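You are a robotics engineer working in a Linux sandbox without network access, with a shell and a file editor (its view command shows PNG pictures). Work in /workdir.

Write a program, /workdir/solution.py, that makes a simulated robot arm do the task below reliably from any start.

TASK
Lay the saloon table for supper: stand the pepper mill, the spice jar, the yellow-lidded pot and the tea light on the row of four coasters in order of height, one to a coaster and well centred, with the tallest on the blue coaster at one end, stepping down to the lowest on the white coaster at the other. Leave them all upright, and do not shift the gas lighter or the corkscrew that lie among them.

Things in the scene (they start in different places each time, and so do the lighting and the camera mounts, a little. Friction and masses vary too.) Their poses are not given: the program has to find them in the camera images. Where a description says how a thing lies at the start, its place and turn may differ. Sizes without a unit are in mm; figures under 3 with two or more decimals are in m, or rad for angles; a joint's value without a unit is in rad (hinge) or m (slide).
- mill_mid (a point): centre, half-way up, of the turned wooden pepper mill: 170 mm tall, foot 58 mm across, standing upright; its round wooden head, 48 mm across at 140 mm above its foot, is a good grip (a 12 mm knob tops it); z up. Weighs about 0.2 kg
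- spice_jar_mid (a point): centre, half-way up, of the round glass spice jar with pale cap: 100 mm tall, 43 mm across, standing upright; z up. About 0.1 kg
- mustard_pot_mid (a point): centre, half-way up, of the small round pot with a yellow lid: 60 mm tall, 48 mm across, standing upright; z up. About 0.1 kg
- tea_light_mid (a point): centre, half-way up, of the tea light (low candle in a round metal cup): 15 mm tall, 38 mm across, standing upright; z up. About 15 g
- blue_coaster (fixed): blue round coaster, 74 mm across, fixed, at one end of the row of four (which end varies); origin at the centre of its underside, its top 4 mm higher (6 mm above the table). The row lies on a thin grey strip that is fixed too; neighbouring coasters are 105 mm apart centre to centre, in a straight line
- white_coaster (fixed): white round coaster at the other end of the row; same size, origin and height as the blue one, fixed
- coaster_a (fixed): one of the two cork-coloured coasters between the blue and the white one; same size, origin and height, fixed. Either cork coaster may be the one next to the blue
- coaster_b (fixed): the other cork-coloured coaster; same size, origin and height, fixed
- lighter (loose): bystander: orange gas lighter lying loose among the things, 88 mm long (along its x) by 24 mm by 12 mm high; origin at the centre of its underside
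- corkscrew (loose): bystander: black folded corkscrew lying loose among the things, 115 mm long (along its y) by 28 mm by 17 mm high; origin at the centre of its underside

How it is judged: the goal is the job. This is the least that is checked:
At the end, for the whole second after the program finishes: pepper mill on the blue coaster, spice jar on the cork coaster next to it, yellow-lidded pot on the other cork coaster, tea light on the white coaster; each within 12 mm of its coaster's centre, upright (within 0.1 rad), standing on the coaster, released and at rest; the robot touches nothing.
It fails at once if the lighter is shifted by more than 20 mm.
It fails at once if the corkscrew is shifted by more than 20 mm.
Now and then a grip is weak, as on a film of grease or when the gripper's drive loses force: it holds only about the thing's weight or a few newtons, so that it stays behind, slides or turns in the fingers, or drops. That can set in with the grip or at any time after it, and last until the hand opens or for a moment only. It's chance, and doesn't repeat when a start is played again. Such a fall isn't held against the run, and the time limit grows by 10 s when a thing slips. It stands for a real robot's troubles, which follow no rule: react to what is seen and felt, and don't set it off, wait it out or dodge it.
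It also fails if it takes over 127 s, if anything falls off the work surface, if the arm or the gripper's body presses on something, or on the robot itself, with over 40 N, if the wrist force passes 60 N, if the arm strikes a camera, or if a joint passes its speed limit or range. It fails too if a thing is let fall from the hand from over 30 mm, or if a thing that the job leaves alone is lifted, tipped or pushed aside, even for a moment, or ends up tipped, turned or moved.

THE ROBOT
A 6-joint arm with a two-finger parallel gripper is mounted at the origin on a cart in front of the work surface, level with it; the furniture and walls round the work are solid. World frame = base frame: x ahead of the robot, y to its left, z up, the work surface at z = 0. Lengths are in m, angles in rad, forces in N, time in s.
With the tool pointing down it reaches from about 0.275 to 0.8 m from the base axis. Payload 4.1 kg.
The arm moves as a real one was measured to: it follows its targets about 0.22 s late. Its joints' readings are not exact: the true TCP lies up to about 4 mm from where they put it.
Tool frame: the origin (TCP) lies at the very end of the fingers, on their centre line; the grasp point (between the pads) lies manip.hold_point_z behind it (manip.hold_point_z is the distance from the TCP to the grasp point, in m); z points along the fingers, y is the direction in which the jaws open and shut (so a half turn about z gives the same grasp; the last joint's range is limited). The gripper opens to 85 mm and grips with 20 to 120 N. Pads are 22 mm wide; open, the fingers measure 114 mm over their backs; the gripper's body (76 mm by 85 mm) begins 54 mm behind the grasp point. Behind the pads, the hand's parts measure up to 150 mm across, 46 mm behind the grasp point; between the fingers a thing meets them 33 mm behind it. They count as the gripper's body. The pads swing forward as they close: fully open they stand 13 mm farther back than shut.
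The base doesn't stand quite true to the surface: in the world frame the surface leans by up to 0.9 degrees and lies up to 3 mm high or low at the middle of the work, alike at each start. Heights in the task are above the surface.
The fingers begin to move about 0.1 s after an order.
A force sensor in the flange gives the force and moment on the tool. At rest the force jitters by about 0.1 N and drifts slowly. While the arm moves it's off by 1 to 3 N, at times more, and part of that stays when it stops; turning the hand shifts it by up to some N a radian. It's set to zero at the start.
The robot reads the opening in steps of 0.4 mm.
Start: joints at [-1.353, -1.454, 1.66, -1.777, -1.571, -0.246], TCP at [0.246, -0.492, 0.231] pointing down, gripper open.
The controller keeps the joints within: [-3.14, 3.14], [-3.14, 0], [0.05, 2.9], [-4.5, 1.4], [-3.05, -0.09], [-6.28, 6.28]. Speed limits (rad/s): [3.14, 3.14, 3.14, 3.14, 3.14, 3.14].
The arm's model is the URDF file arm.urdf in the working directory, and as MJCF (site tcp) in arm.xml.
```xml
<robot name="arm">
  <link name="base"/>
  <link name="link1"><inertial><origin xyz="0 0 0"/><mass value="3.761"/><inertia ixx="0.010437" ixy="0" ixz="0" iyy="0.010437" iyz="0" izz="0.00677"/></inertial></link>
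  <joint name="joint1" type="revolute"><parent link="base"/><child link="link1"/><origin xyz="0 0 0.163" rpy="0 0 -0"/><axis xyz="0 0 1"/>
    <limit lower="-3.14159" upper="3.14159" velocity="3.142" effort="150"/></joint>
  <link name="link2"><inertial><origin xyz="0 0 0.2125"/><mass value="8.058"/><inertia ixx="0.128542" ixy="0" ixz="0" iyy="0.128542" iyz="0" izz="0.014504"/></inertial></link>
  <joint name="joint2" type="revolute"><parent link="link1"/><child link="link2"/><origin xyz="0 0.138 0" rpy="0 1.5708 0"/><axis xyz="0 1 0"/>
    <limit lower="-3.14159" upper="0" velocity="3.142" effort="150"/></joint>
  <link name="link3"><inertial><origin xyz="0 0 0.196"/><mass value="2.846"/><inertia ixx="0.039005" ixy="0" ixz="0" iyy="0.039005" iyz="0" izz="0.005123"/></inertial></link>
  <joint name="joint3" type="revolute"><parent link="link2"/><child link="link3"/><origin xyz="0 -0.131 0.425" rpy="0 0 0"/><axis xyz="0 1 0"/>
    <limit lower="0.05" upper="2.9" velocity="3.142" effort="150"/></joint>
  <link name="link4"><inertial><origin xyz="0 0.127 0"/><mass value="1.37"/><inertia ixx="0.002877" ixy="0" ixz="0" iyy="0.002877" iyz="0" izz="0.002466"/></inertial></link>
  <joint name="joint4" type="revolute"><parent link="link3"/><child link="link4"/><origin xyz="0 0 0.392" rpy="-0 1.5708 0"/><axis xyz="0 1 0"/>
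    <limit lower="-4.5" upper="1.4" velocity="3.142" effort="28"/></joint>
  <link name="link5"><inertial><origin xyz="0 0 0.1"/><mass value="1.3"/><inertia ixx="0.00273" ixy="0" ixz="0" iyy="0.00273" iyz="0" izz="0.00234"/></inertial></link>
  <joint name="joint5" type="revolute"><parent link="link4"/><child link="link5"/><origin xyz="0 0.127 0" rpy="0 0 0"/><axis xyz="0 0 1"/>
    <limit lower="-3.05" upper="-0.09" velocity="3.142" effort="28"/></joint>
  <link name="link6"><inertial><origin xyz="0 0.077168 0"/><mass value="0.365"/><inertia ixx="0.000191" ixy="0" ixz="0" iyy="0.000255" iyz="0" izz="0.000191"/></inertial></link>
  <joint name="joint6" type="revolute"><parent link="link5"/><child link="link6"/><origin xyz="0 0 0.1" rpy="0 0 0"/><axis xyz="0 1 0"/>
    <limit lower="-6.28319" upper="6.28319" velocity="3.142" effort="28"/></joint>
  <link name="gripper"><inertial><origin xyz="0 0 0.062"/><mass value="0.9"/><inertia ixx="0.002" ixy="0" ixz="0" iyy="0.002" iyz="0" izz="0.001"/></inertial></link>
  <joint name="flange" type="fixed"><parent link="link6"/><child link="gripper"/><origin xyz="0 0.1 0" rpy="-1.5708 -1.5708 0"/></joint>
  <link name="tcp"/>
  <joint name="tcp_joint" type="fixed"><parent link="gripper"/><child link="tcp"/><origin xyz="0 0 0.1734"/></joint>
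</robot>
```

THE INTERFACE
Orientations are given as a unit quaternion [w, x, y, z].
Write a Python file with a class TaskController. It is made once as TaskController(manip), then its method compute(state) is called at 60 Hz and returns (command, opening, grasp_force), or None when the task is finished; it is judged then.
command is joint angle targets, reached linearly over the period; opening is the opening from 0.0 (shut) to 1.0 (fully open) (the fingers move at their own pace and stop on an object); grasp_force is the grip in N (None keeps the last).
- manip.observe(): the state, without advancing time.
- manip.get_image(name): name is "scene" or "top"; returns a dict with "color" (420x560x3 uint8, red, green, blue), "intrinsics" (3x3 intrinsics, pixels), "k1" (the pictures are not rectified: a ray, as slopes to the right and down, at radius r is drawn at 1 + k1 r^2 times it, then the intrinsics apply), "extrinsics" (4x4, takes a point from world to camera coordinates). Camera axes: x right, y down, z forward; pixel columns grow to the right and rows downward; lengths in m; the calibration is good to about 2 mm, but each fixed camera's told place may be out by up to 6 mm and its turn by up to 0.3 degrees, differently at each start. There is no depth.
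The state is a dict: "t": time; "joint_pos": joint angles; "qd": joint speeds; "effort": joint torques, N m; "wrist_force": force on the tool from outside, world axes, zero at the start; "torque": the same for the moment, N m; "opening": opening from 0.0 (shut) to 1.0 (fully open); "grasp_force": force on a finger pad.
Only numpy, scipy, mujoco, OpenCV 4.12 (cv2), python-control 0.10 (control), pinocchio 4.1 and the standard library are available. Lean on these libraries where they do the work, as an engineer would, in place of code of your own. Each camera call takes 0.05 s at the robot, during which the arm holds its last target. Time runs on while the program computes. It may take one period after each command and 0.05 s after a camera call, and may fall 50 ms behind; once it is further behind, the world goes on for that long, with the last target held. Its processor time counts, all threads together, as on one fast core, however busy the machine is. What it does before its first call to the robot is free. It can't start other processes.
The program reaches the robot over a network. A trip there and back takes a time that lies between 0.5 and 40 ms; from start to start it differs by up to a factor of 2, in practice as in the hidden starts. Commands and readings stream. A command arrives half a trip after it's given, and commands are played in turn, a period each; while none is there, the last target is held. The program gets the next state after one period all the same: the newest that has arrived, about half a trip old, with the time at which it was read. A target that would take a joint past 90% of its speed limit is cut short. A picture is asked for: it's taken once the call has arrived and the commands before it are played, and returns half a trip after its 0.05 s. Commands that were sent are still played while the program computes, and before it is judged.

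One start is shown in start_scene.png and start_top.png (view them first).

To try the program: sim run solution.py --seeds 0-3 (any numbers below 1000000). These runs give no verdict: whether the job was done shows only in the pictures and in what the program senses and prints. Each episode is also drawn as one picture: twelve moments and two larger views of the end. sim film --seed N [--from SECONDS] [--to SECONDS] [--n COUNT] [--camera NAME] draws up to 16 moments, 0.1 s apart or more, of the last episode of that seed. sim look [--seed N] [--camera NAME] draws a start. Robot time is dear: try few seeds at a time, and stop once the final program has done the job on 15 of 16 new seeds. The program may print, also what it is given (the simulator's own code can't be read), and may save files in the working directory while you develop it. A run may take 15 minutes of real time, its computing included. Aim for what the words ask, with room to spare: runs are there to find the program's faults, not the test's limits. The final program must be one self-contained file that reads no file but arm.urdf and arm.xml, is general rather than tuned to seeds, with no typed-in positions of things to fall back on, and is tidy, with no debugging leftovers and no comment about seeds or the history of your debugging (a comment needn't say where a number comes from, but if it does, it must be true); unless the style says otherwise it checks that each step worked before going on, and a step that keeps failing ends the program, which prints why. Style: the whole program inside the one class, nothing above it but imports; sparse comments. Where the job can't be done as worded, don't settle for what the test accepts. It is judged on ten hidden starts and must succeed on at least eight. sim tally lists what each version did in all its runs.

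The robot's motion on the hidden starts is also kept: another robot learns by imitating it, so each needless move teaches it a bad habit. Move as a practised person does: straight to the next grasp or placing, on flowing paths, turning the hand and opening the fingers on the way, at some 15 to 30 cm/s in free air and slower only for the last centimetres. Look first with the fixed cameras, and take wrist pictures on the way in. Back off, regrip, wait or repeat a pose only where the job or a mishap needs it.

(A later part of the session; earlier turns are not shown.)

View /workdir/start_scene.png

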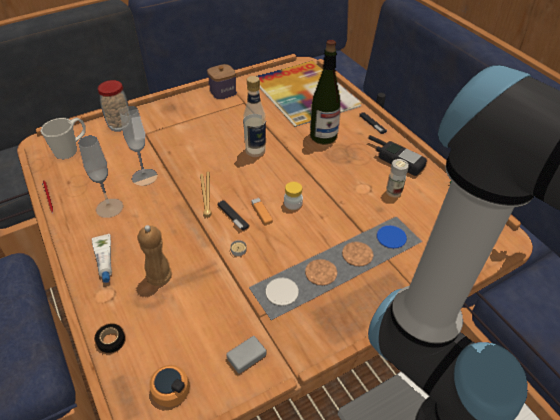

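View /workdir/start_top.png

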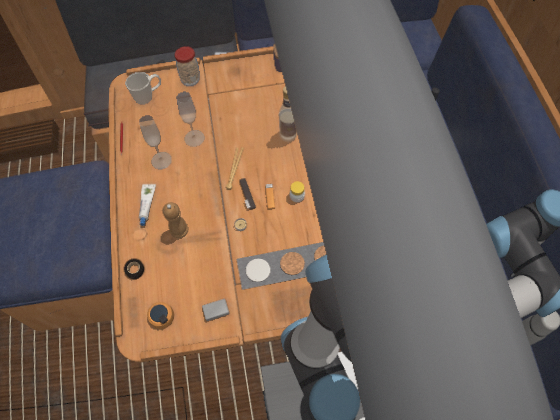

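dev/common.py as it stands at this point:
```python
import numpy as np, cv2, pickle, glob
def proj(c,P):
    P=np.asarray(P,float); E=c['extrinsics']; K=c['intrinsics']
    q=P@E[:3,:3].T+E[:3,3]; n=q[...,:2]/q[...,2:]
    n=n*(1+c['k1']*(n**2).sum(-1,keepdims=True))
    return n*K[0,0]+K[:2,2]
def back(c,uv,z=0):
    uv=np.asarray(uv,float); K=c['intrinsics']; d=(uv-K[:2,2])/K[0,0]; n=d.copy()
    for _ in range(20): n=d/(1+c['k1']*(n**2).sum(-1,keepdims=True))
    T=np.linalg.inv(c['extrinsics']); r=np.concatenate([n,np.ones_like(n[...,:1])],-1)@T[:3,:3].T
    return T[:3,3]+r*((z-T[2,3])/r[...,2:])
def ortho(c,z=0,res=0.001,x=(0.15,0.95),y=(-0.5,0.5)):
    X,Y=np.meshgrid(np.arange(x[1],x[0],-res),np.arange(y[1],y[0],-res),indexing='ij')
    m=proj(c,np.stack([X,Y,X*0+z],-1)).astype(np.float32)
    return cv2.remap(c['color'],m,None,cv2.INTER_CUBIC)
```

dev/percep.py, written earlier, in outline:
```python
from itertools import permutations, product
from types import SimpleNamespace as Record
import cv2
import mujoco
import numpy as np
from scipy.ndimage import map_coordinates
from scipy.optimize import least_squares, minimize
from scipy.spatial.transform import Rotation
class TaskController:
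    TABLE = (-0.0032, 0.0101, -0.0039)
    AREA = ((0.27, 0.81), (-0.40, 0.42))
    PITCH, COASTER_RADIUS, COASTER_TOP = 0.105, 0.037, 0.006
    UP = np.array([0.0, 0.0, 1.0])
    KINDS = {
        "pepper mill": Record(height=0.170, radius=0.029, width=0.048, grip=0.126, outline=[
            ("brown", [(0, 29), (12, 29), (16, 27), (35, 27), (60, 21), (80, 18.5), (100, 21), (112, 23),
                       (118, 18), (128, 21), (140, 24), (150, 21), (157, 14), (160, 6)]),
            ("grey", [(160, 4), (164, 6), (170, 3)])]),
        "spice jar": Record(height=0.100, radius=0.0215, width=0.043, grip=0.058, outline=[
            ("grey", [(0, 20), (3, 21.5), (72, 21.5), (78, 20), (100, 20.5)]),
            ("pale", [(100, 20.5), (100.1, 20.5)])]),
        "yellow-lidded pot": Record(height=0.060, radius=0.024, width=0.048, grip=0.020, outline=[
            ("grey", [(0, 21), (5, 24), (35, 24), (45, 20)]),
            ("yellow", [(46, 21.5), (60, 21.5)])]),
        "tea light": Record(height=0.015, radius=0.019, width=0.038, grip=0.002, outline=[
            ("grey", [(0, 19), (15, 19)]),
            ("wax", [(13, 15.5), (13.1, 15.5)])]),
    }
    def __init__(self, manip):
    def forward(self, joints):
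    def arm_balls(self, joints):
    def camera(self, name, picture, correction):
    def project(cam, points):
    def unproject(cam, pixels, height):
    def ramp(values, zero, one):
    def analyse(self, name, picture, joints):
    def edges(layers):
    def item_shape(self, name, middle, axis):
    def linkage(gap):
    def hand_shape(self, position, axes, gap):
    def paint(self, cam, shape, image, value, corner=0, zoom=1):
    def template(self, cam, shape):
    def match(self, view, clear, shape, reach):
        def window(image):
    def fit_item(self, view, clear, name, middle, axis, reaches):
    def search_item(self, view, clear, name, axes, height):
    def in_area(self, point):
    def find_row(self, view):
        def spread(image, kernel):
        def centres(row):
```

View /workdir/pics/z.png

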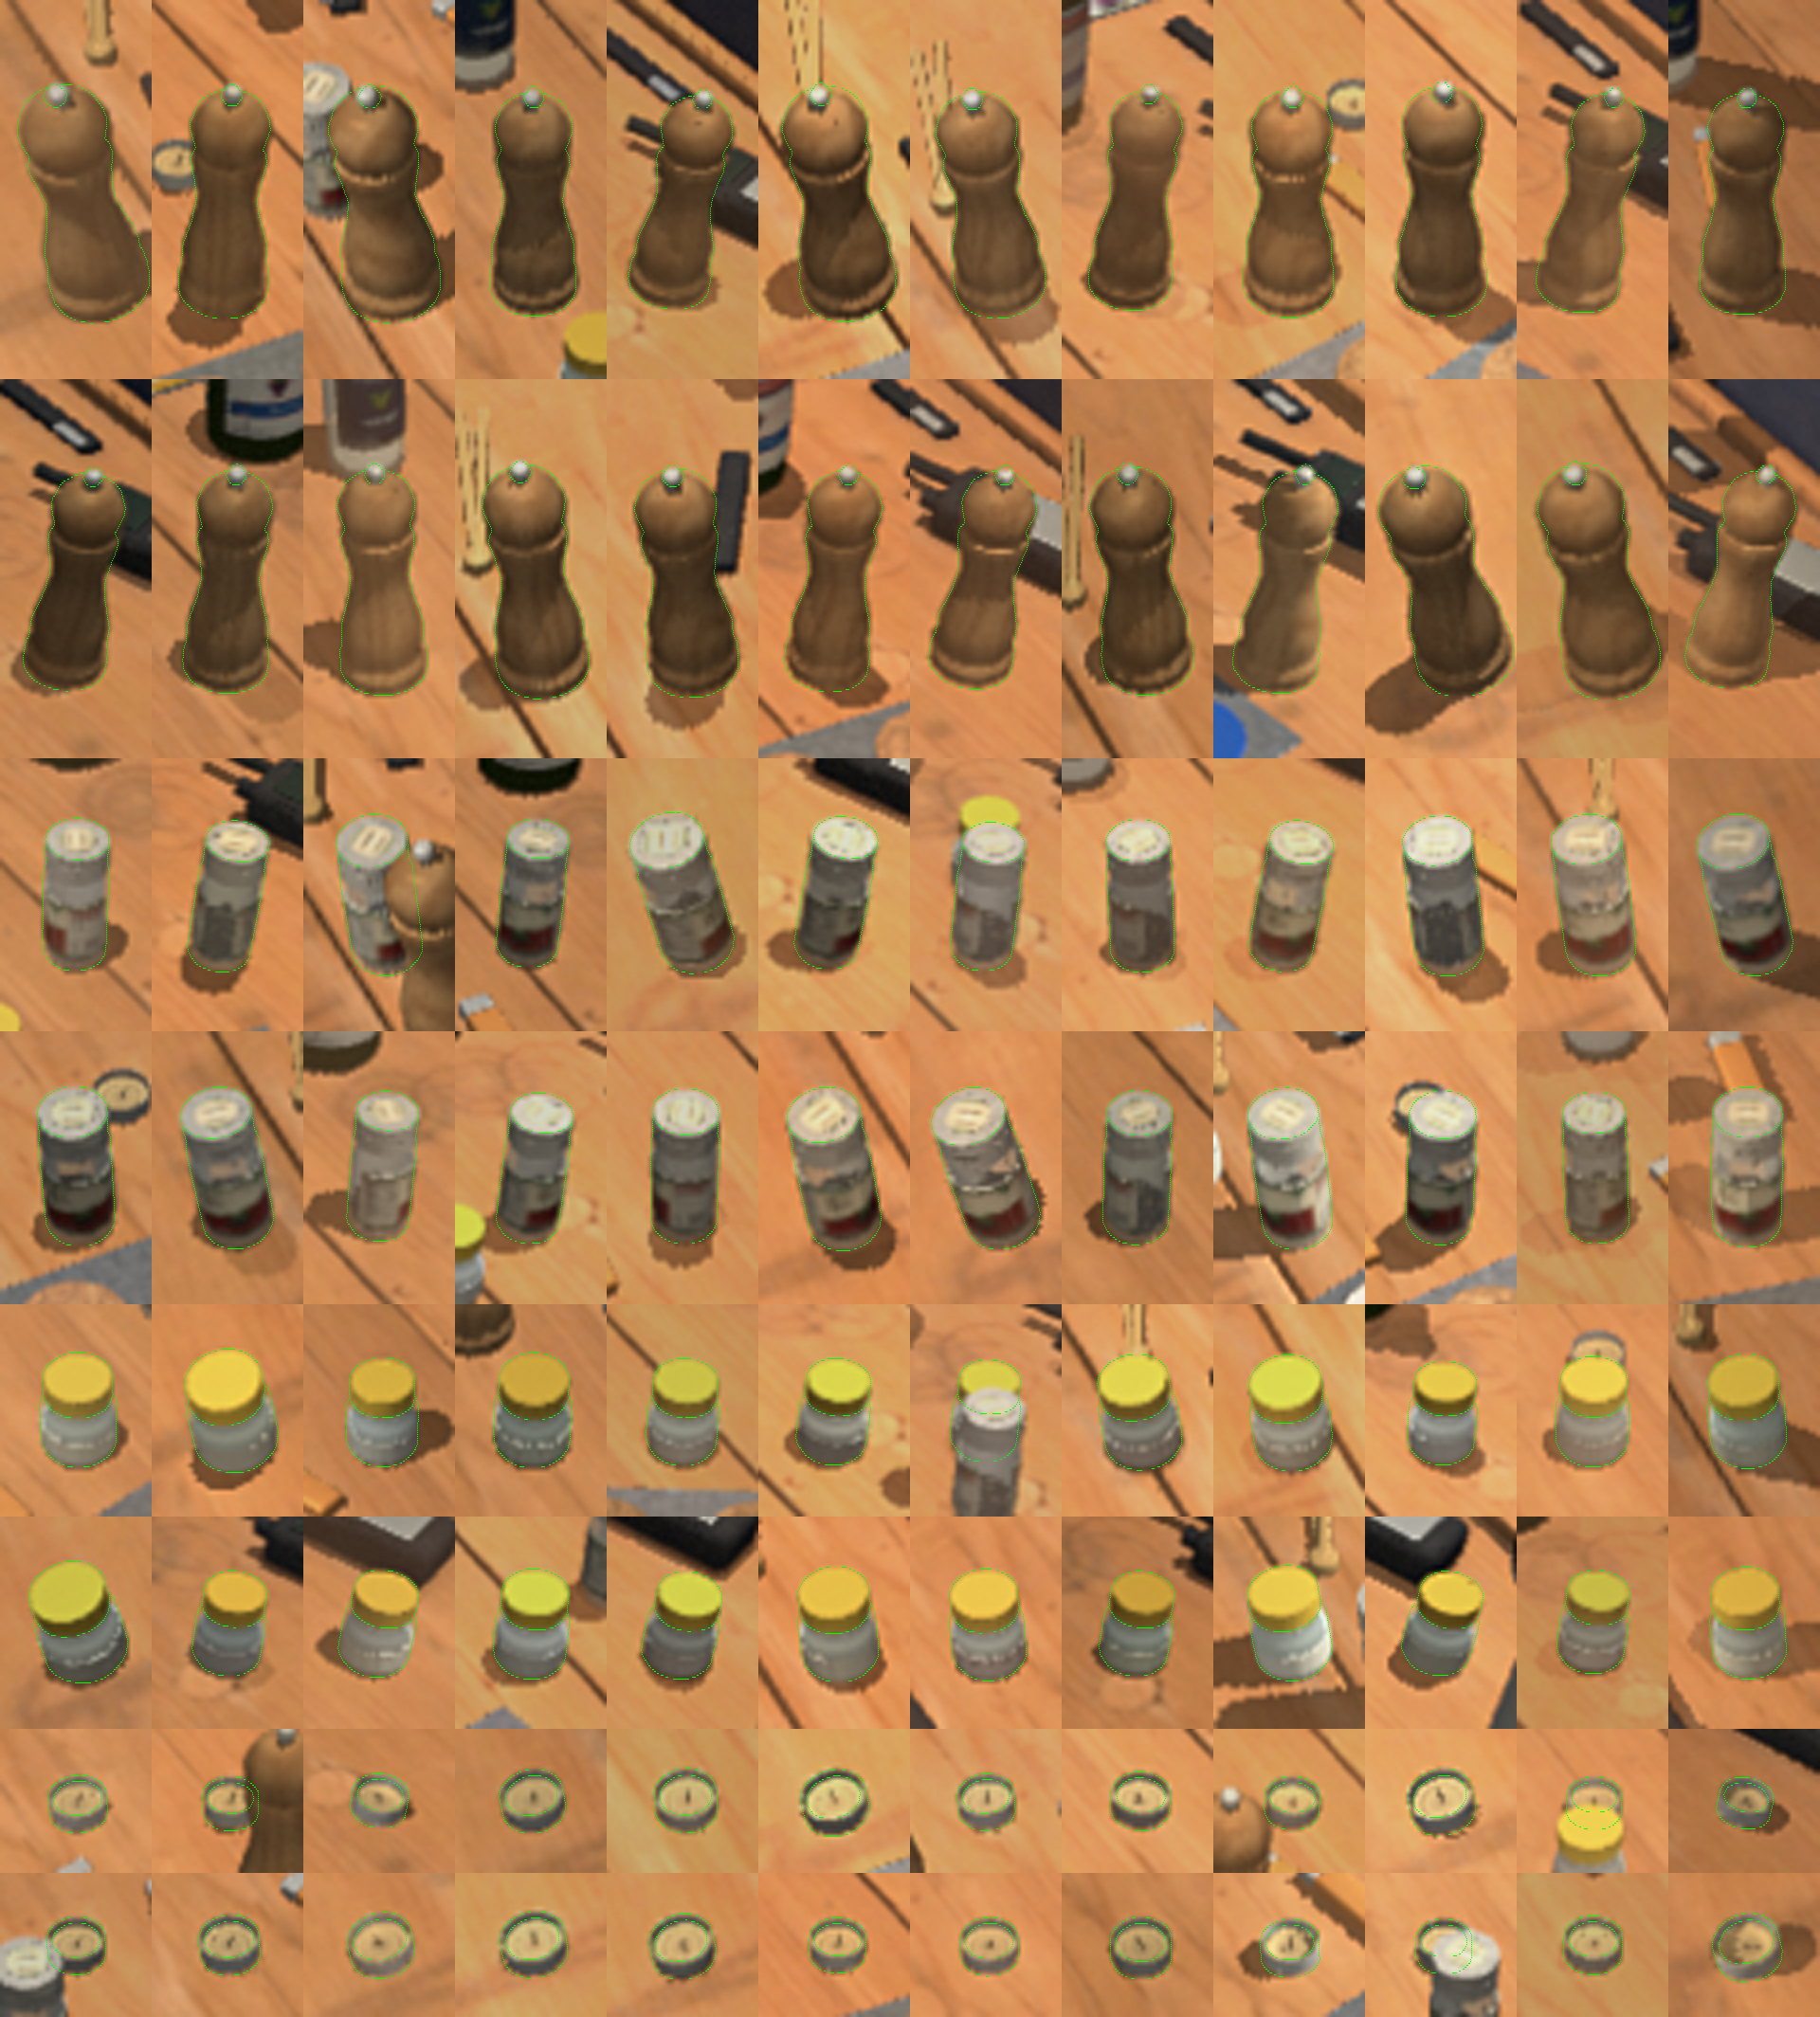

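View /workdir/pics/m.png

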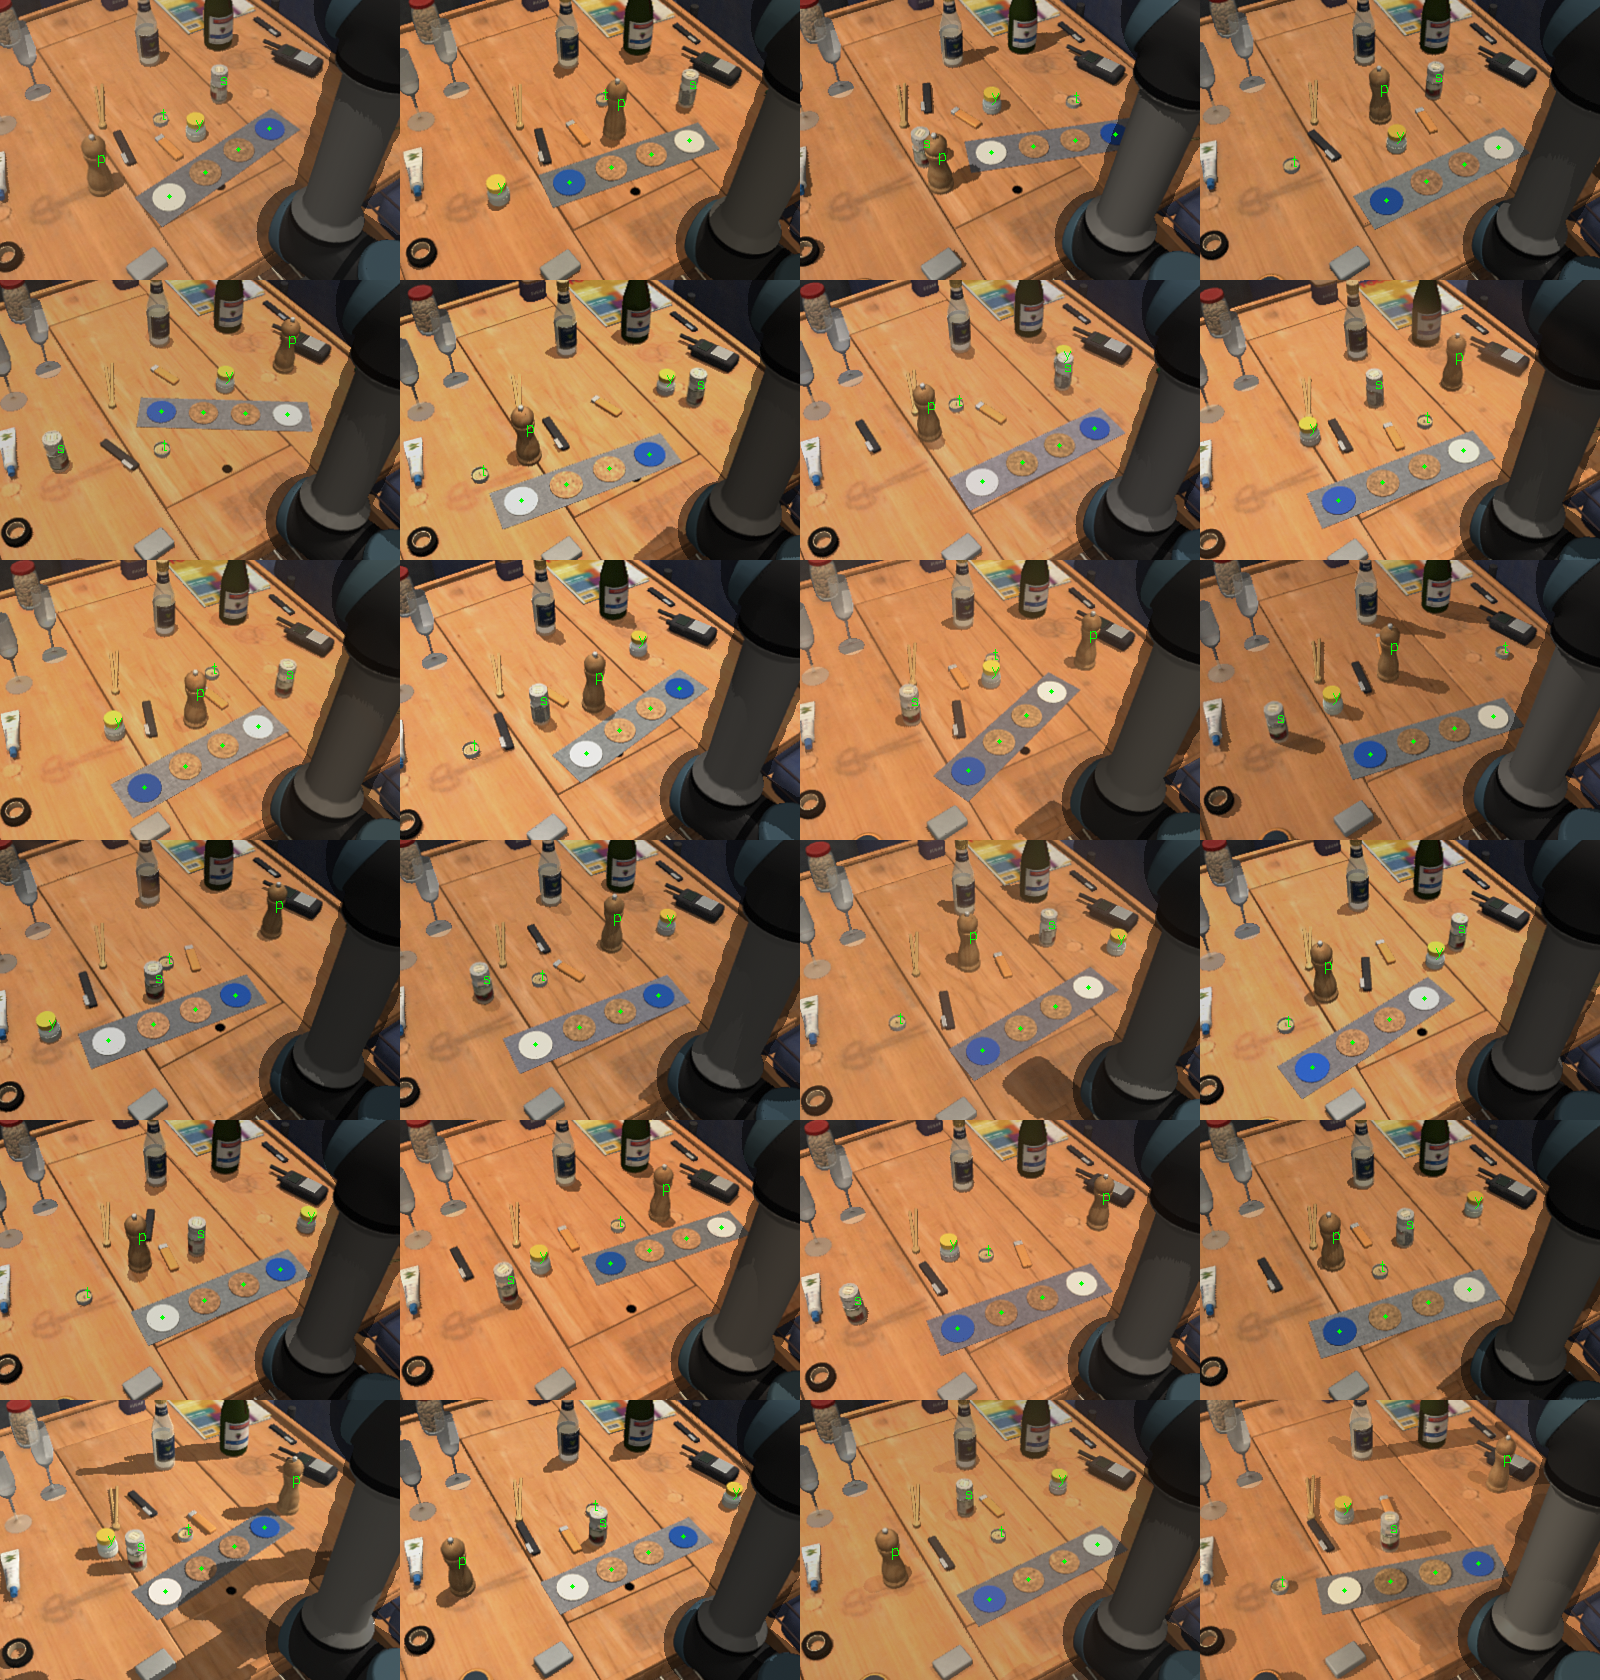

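```bash
cd /workdir; cat > dev/t2.py <<'E'
import sys,time; sys.path.insert(0,'dev')
from common import *
from percep import TaskController as T
np.set_printoptions(suppress=True,linewidth=200,precision=2)
ims=[]
for f in sorted(glob.glob('data/hand_*'))+['data/probe.pkl']:
    log,pics,touch=pickle.load(open(f,'rb')); c=T(None); c.analyse('scene',pics[0]['scene'],pics[0]['state']['joint_pos'])
    for p in pics[1:]:
        q=p['state']['joint_pos']; v=c.analyse('scene',p['scene'],q); P,R=c.forward(q); t=time.time(); sh=c.hand_shape(P,R,p['state']['opening']*0.085)
        s,d,shown=c.match(v,v.clear,sh,9); print(f'{s:.2f} {shown:.2f}',d,P,round(p['state']['opening'],2),round(time.time()-t,4))
        if shown<0.5: continue
        cor=c.project(v.cam,P+[0,0,.05]).round().astype(int)-50
        z=cv2.resize(p['scene']['color'][cor[1]:cor[1]+100,cor[0]:cor[0]+100,::-1],None,fx=4,fy=4,interpolation=cv2.INTER_CUBIC)
        lab=np.zeros(z.shape[:2],np.uint8); c.paint(v.cam,sh,lab,lambda a:200,cor-d,4); z[cv2.Canny(lab,50,100)>0]=(0,255,0); ims.append(z)
    print()
cv2.imwrite('pics/m.png',np.vstack([np.hstack(ims[i*5:i*5+5]) for i in range(4)]))
E
python3 dev/t2.py
```

View /workdir/pics/m.png

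```text
0.61 0.80 [1.34 2.1 ] [ 0.62 -0.02  0.2 ] 1.0 0.0039
0.55 0.80 [1.46 2.14] [0.61 0.01 0.2 ] 0.75 0.0037
0.64 0.80 [1.25 1.82] [0.6  0.05 0.2 ] 1.0 0.0037
0.69 0.76 [1.47 1.9 ] [0.59 0.08 0.2 ] 0.75 0.0036
0.65 0.72 [1.26 1.42] [0.58 0.12 0.2 ] 1.0 0.0034
0.58 0.68 [1.89 1.67] [0.57 0.15 0.2 ] 0.75 0.0036
0.64 0.67 [0.84 1.1 ] [0.56 0.19 0.2 ] 1.0 0.0035
0.62 0.71 [1.33 1.69] [0.55 0.22 0.2 ] 0.75 0.0036

0.60 0.79 [-2.6   0.23] [ 0.62 -0.02  0.2 ] 1.0 0.0037
0.55 0.79 [-2.46 -0.29] [0.61 0.01 0.2 ] 0.75 0.0036
0.62 0.77 [-2.83 -0.69] [0.6  0.05 0.2 ] 1.0 0.0041
0.69 0.74 [-2.65 -0.59] [0.59 0.08 0.2 ] 0.75 0.0039
0.67 0.71 [-2.65 -0.8 ] [0.58 0.12 0.2 ] 1.0 0.0037
0.59 0.67 [-2.44 -0.68] [0.57 0.15 0.2 ] 0.75 0.0037
0.60 0.60 [-3.99 -5.88] [0.56 0.19 0.2 ] 1.0 0.0037
0.58 0.69 [-2.55 -0.69] [0.55 0.22 0.2 ] 0.75 0.004

0.03 0.06 [-0.32  4.91] [ 0.55 -0.28  0.12] 1.0 0.0036
0.12 0.07 [2.39 1.23] [ 0.55 -0.28  0.12] 1.0 0.0036
0.21 0.10 [2.91 2.04] [ 0.55 -0.28  0.12] 1.0 0.0036
0.11 0.09 [-4.71 -5.16] [ 0.55 -0.28  0.12] 1.0 0.0033
0.00 0.02 [-9.   -8.09] [ 0.55 -0.28  0.12] 1.0 0.0032
0.02 0.02 [-4.37  3.78] [ 0.55 -0.28  0.12] 1.0 0.0035
0.06 0.05 [-3.24  8.38] [ 0.55 -0.28  0.12] 0.7 0.0034
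0.06 0.07 [-6.29  7.46] [ 0.55 -0.28  0.12] 0.45 0.0035
0.04 0.04 [-9.   -1.03] [ 0.55 -0.28  0.12] 0.0 0.0032
0.27 0.17 [ 0.41 -8.65] [ 0.55 -0.28  0.01] 0.0 0.0031
0.01 0.02 [-4.81 -7.48] [ 0.33 -0.15  0.01] 0.0 0.0032
0.46 0.43 [2.98 1.03] [0.33 0.13 0.01] 0.0 0.0033
0.42 0.41 [ 0.24 -3.96] [0.5  0.36 0.01] 0.0 0.0034
0.43 0.48 [ 0.91 -3.97] [0.72 0.32 0.01] 0.0 0.0033
0.48 0.52 [3.34 0.75] [ 0.76 -0.03  0.01] 0.0 0.0028

Traceback (most recent call last):
  File "/workdir/dev/t2.py", line 16, in <module>
    cv2.imwrite('pics/m.png',np.vstack([np.hstack(ims[i*5:i*5+5]) for i in range(4)]))
                             ~~~~~~~~~^^^^^^^^^^^^^^^^^^^^^^^^^^^^^^^^^^^^^^^^^^^^^^^
ValueError: all the input array dimensions except for the concatenation axis must match exactly, but along dimension 1, the array at index 0 has size 2000 and the array at index 3 has size 800
```

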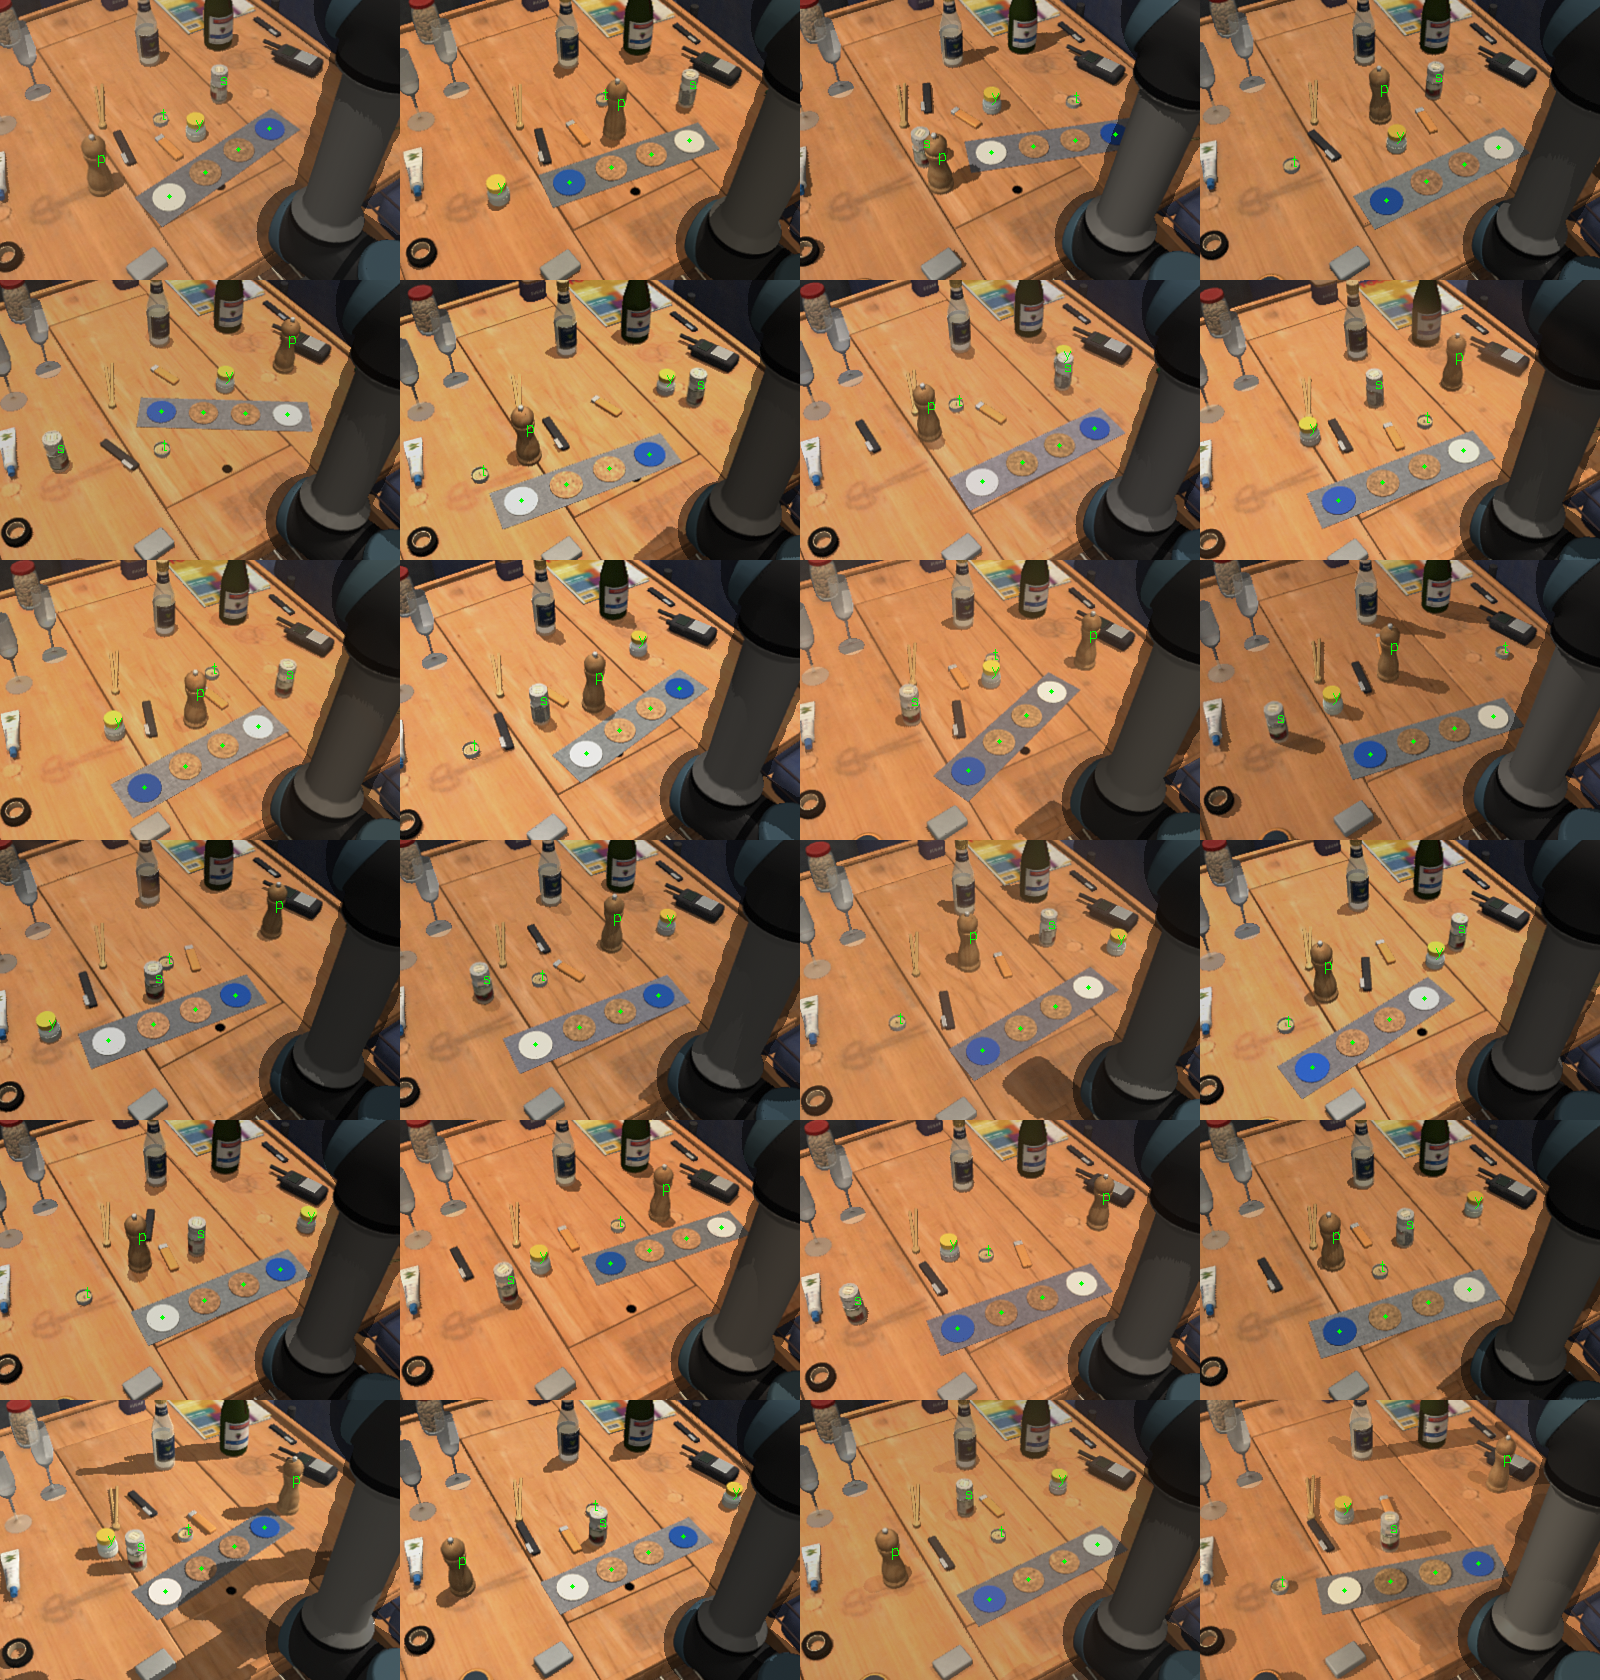

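```bash
cd /workdir; sed -i 's/ims\[i\*5:i\*5+5\]/ims[i*4:i*4+4]/' dev/t2.py; python3 dev/t2.py >/dev/null
```

View /workdir/pics/m.png

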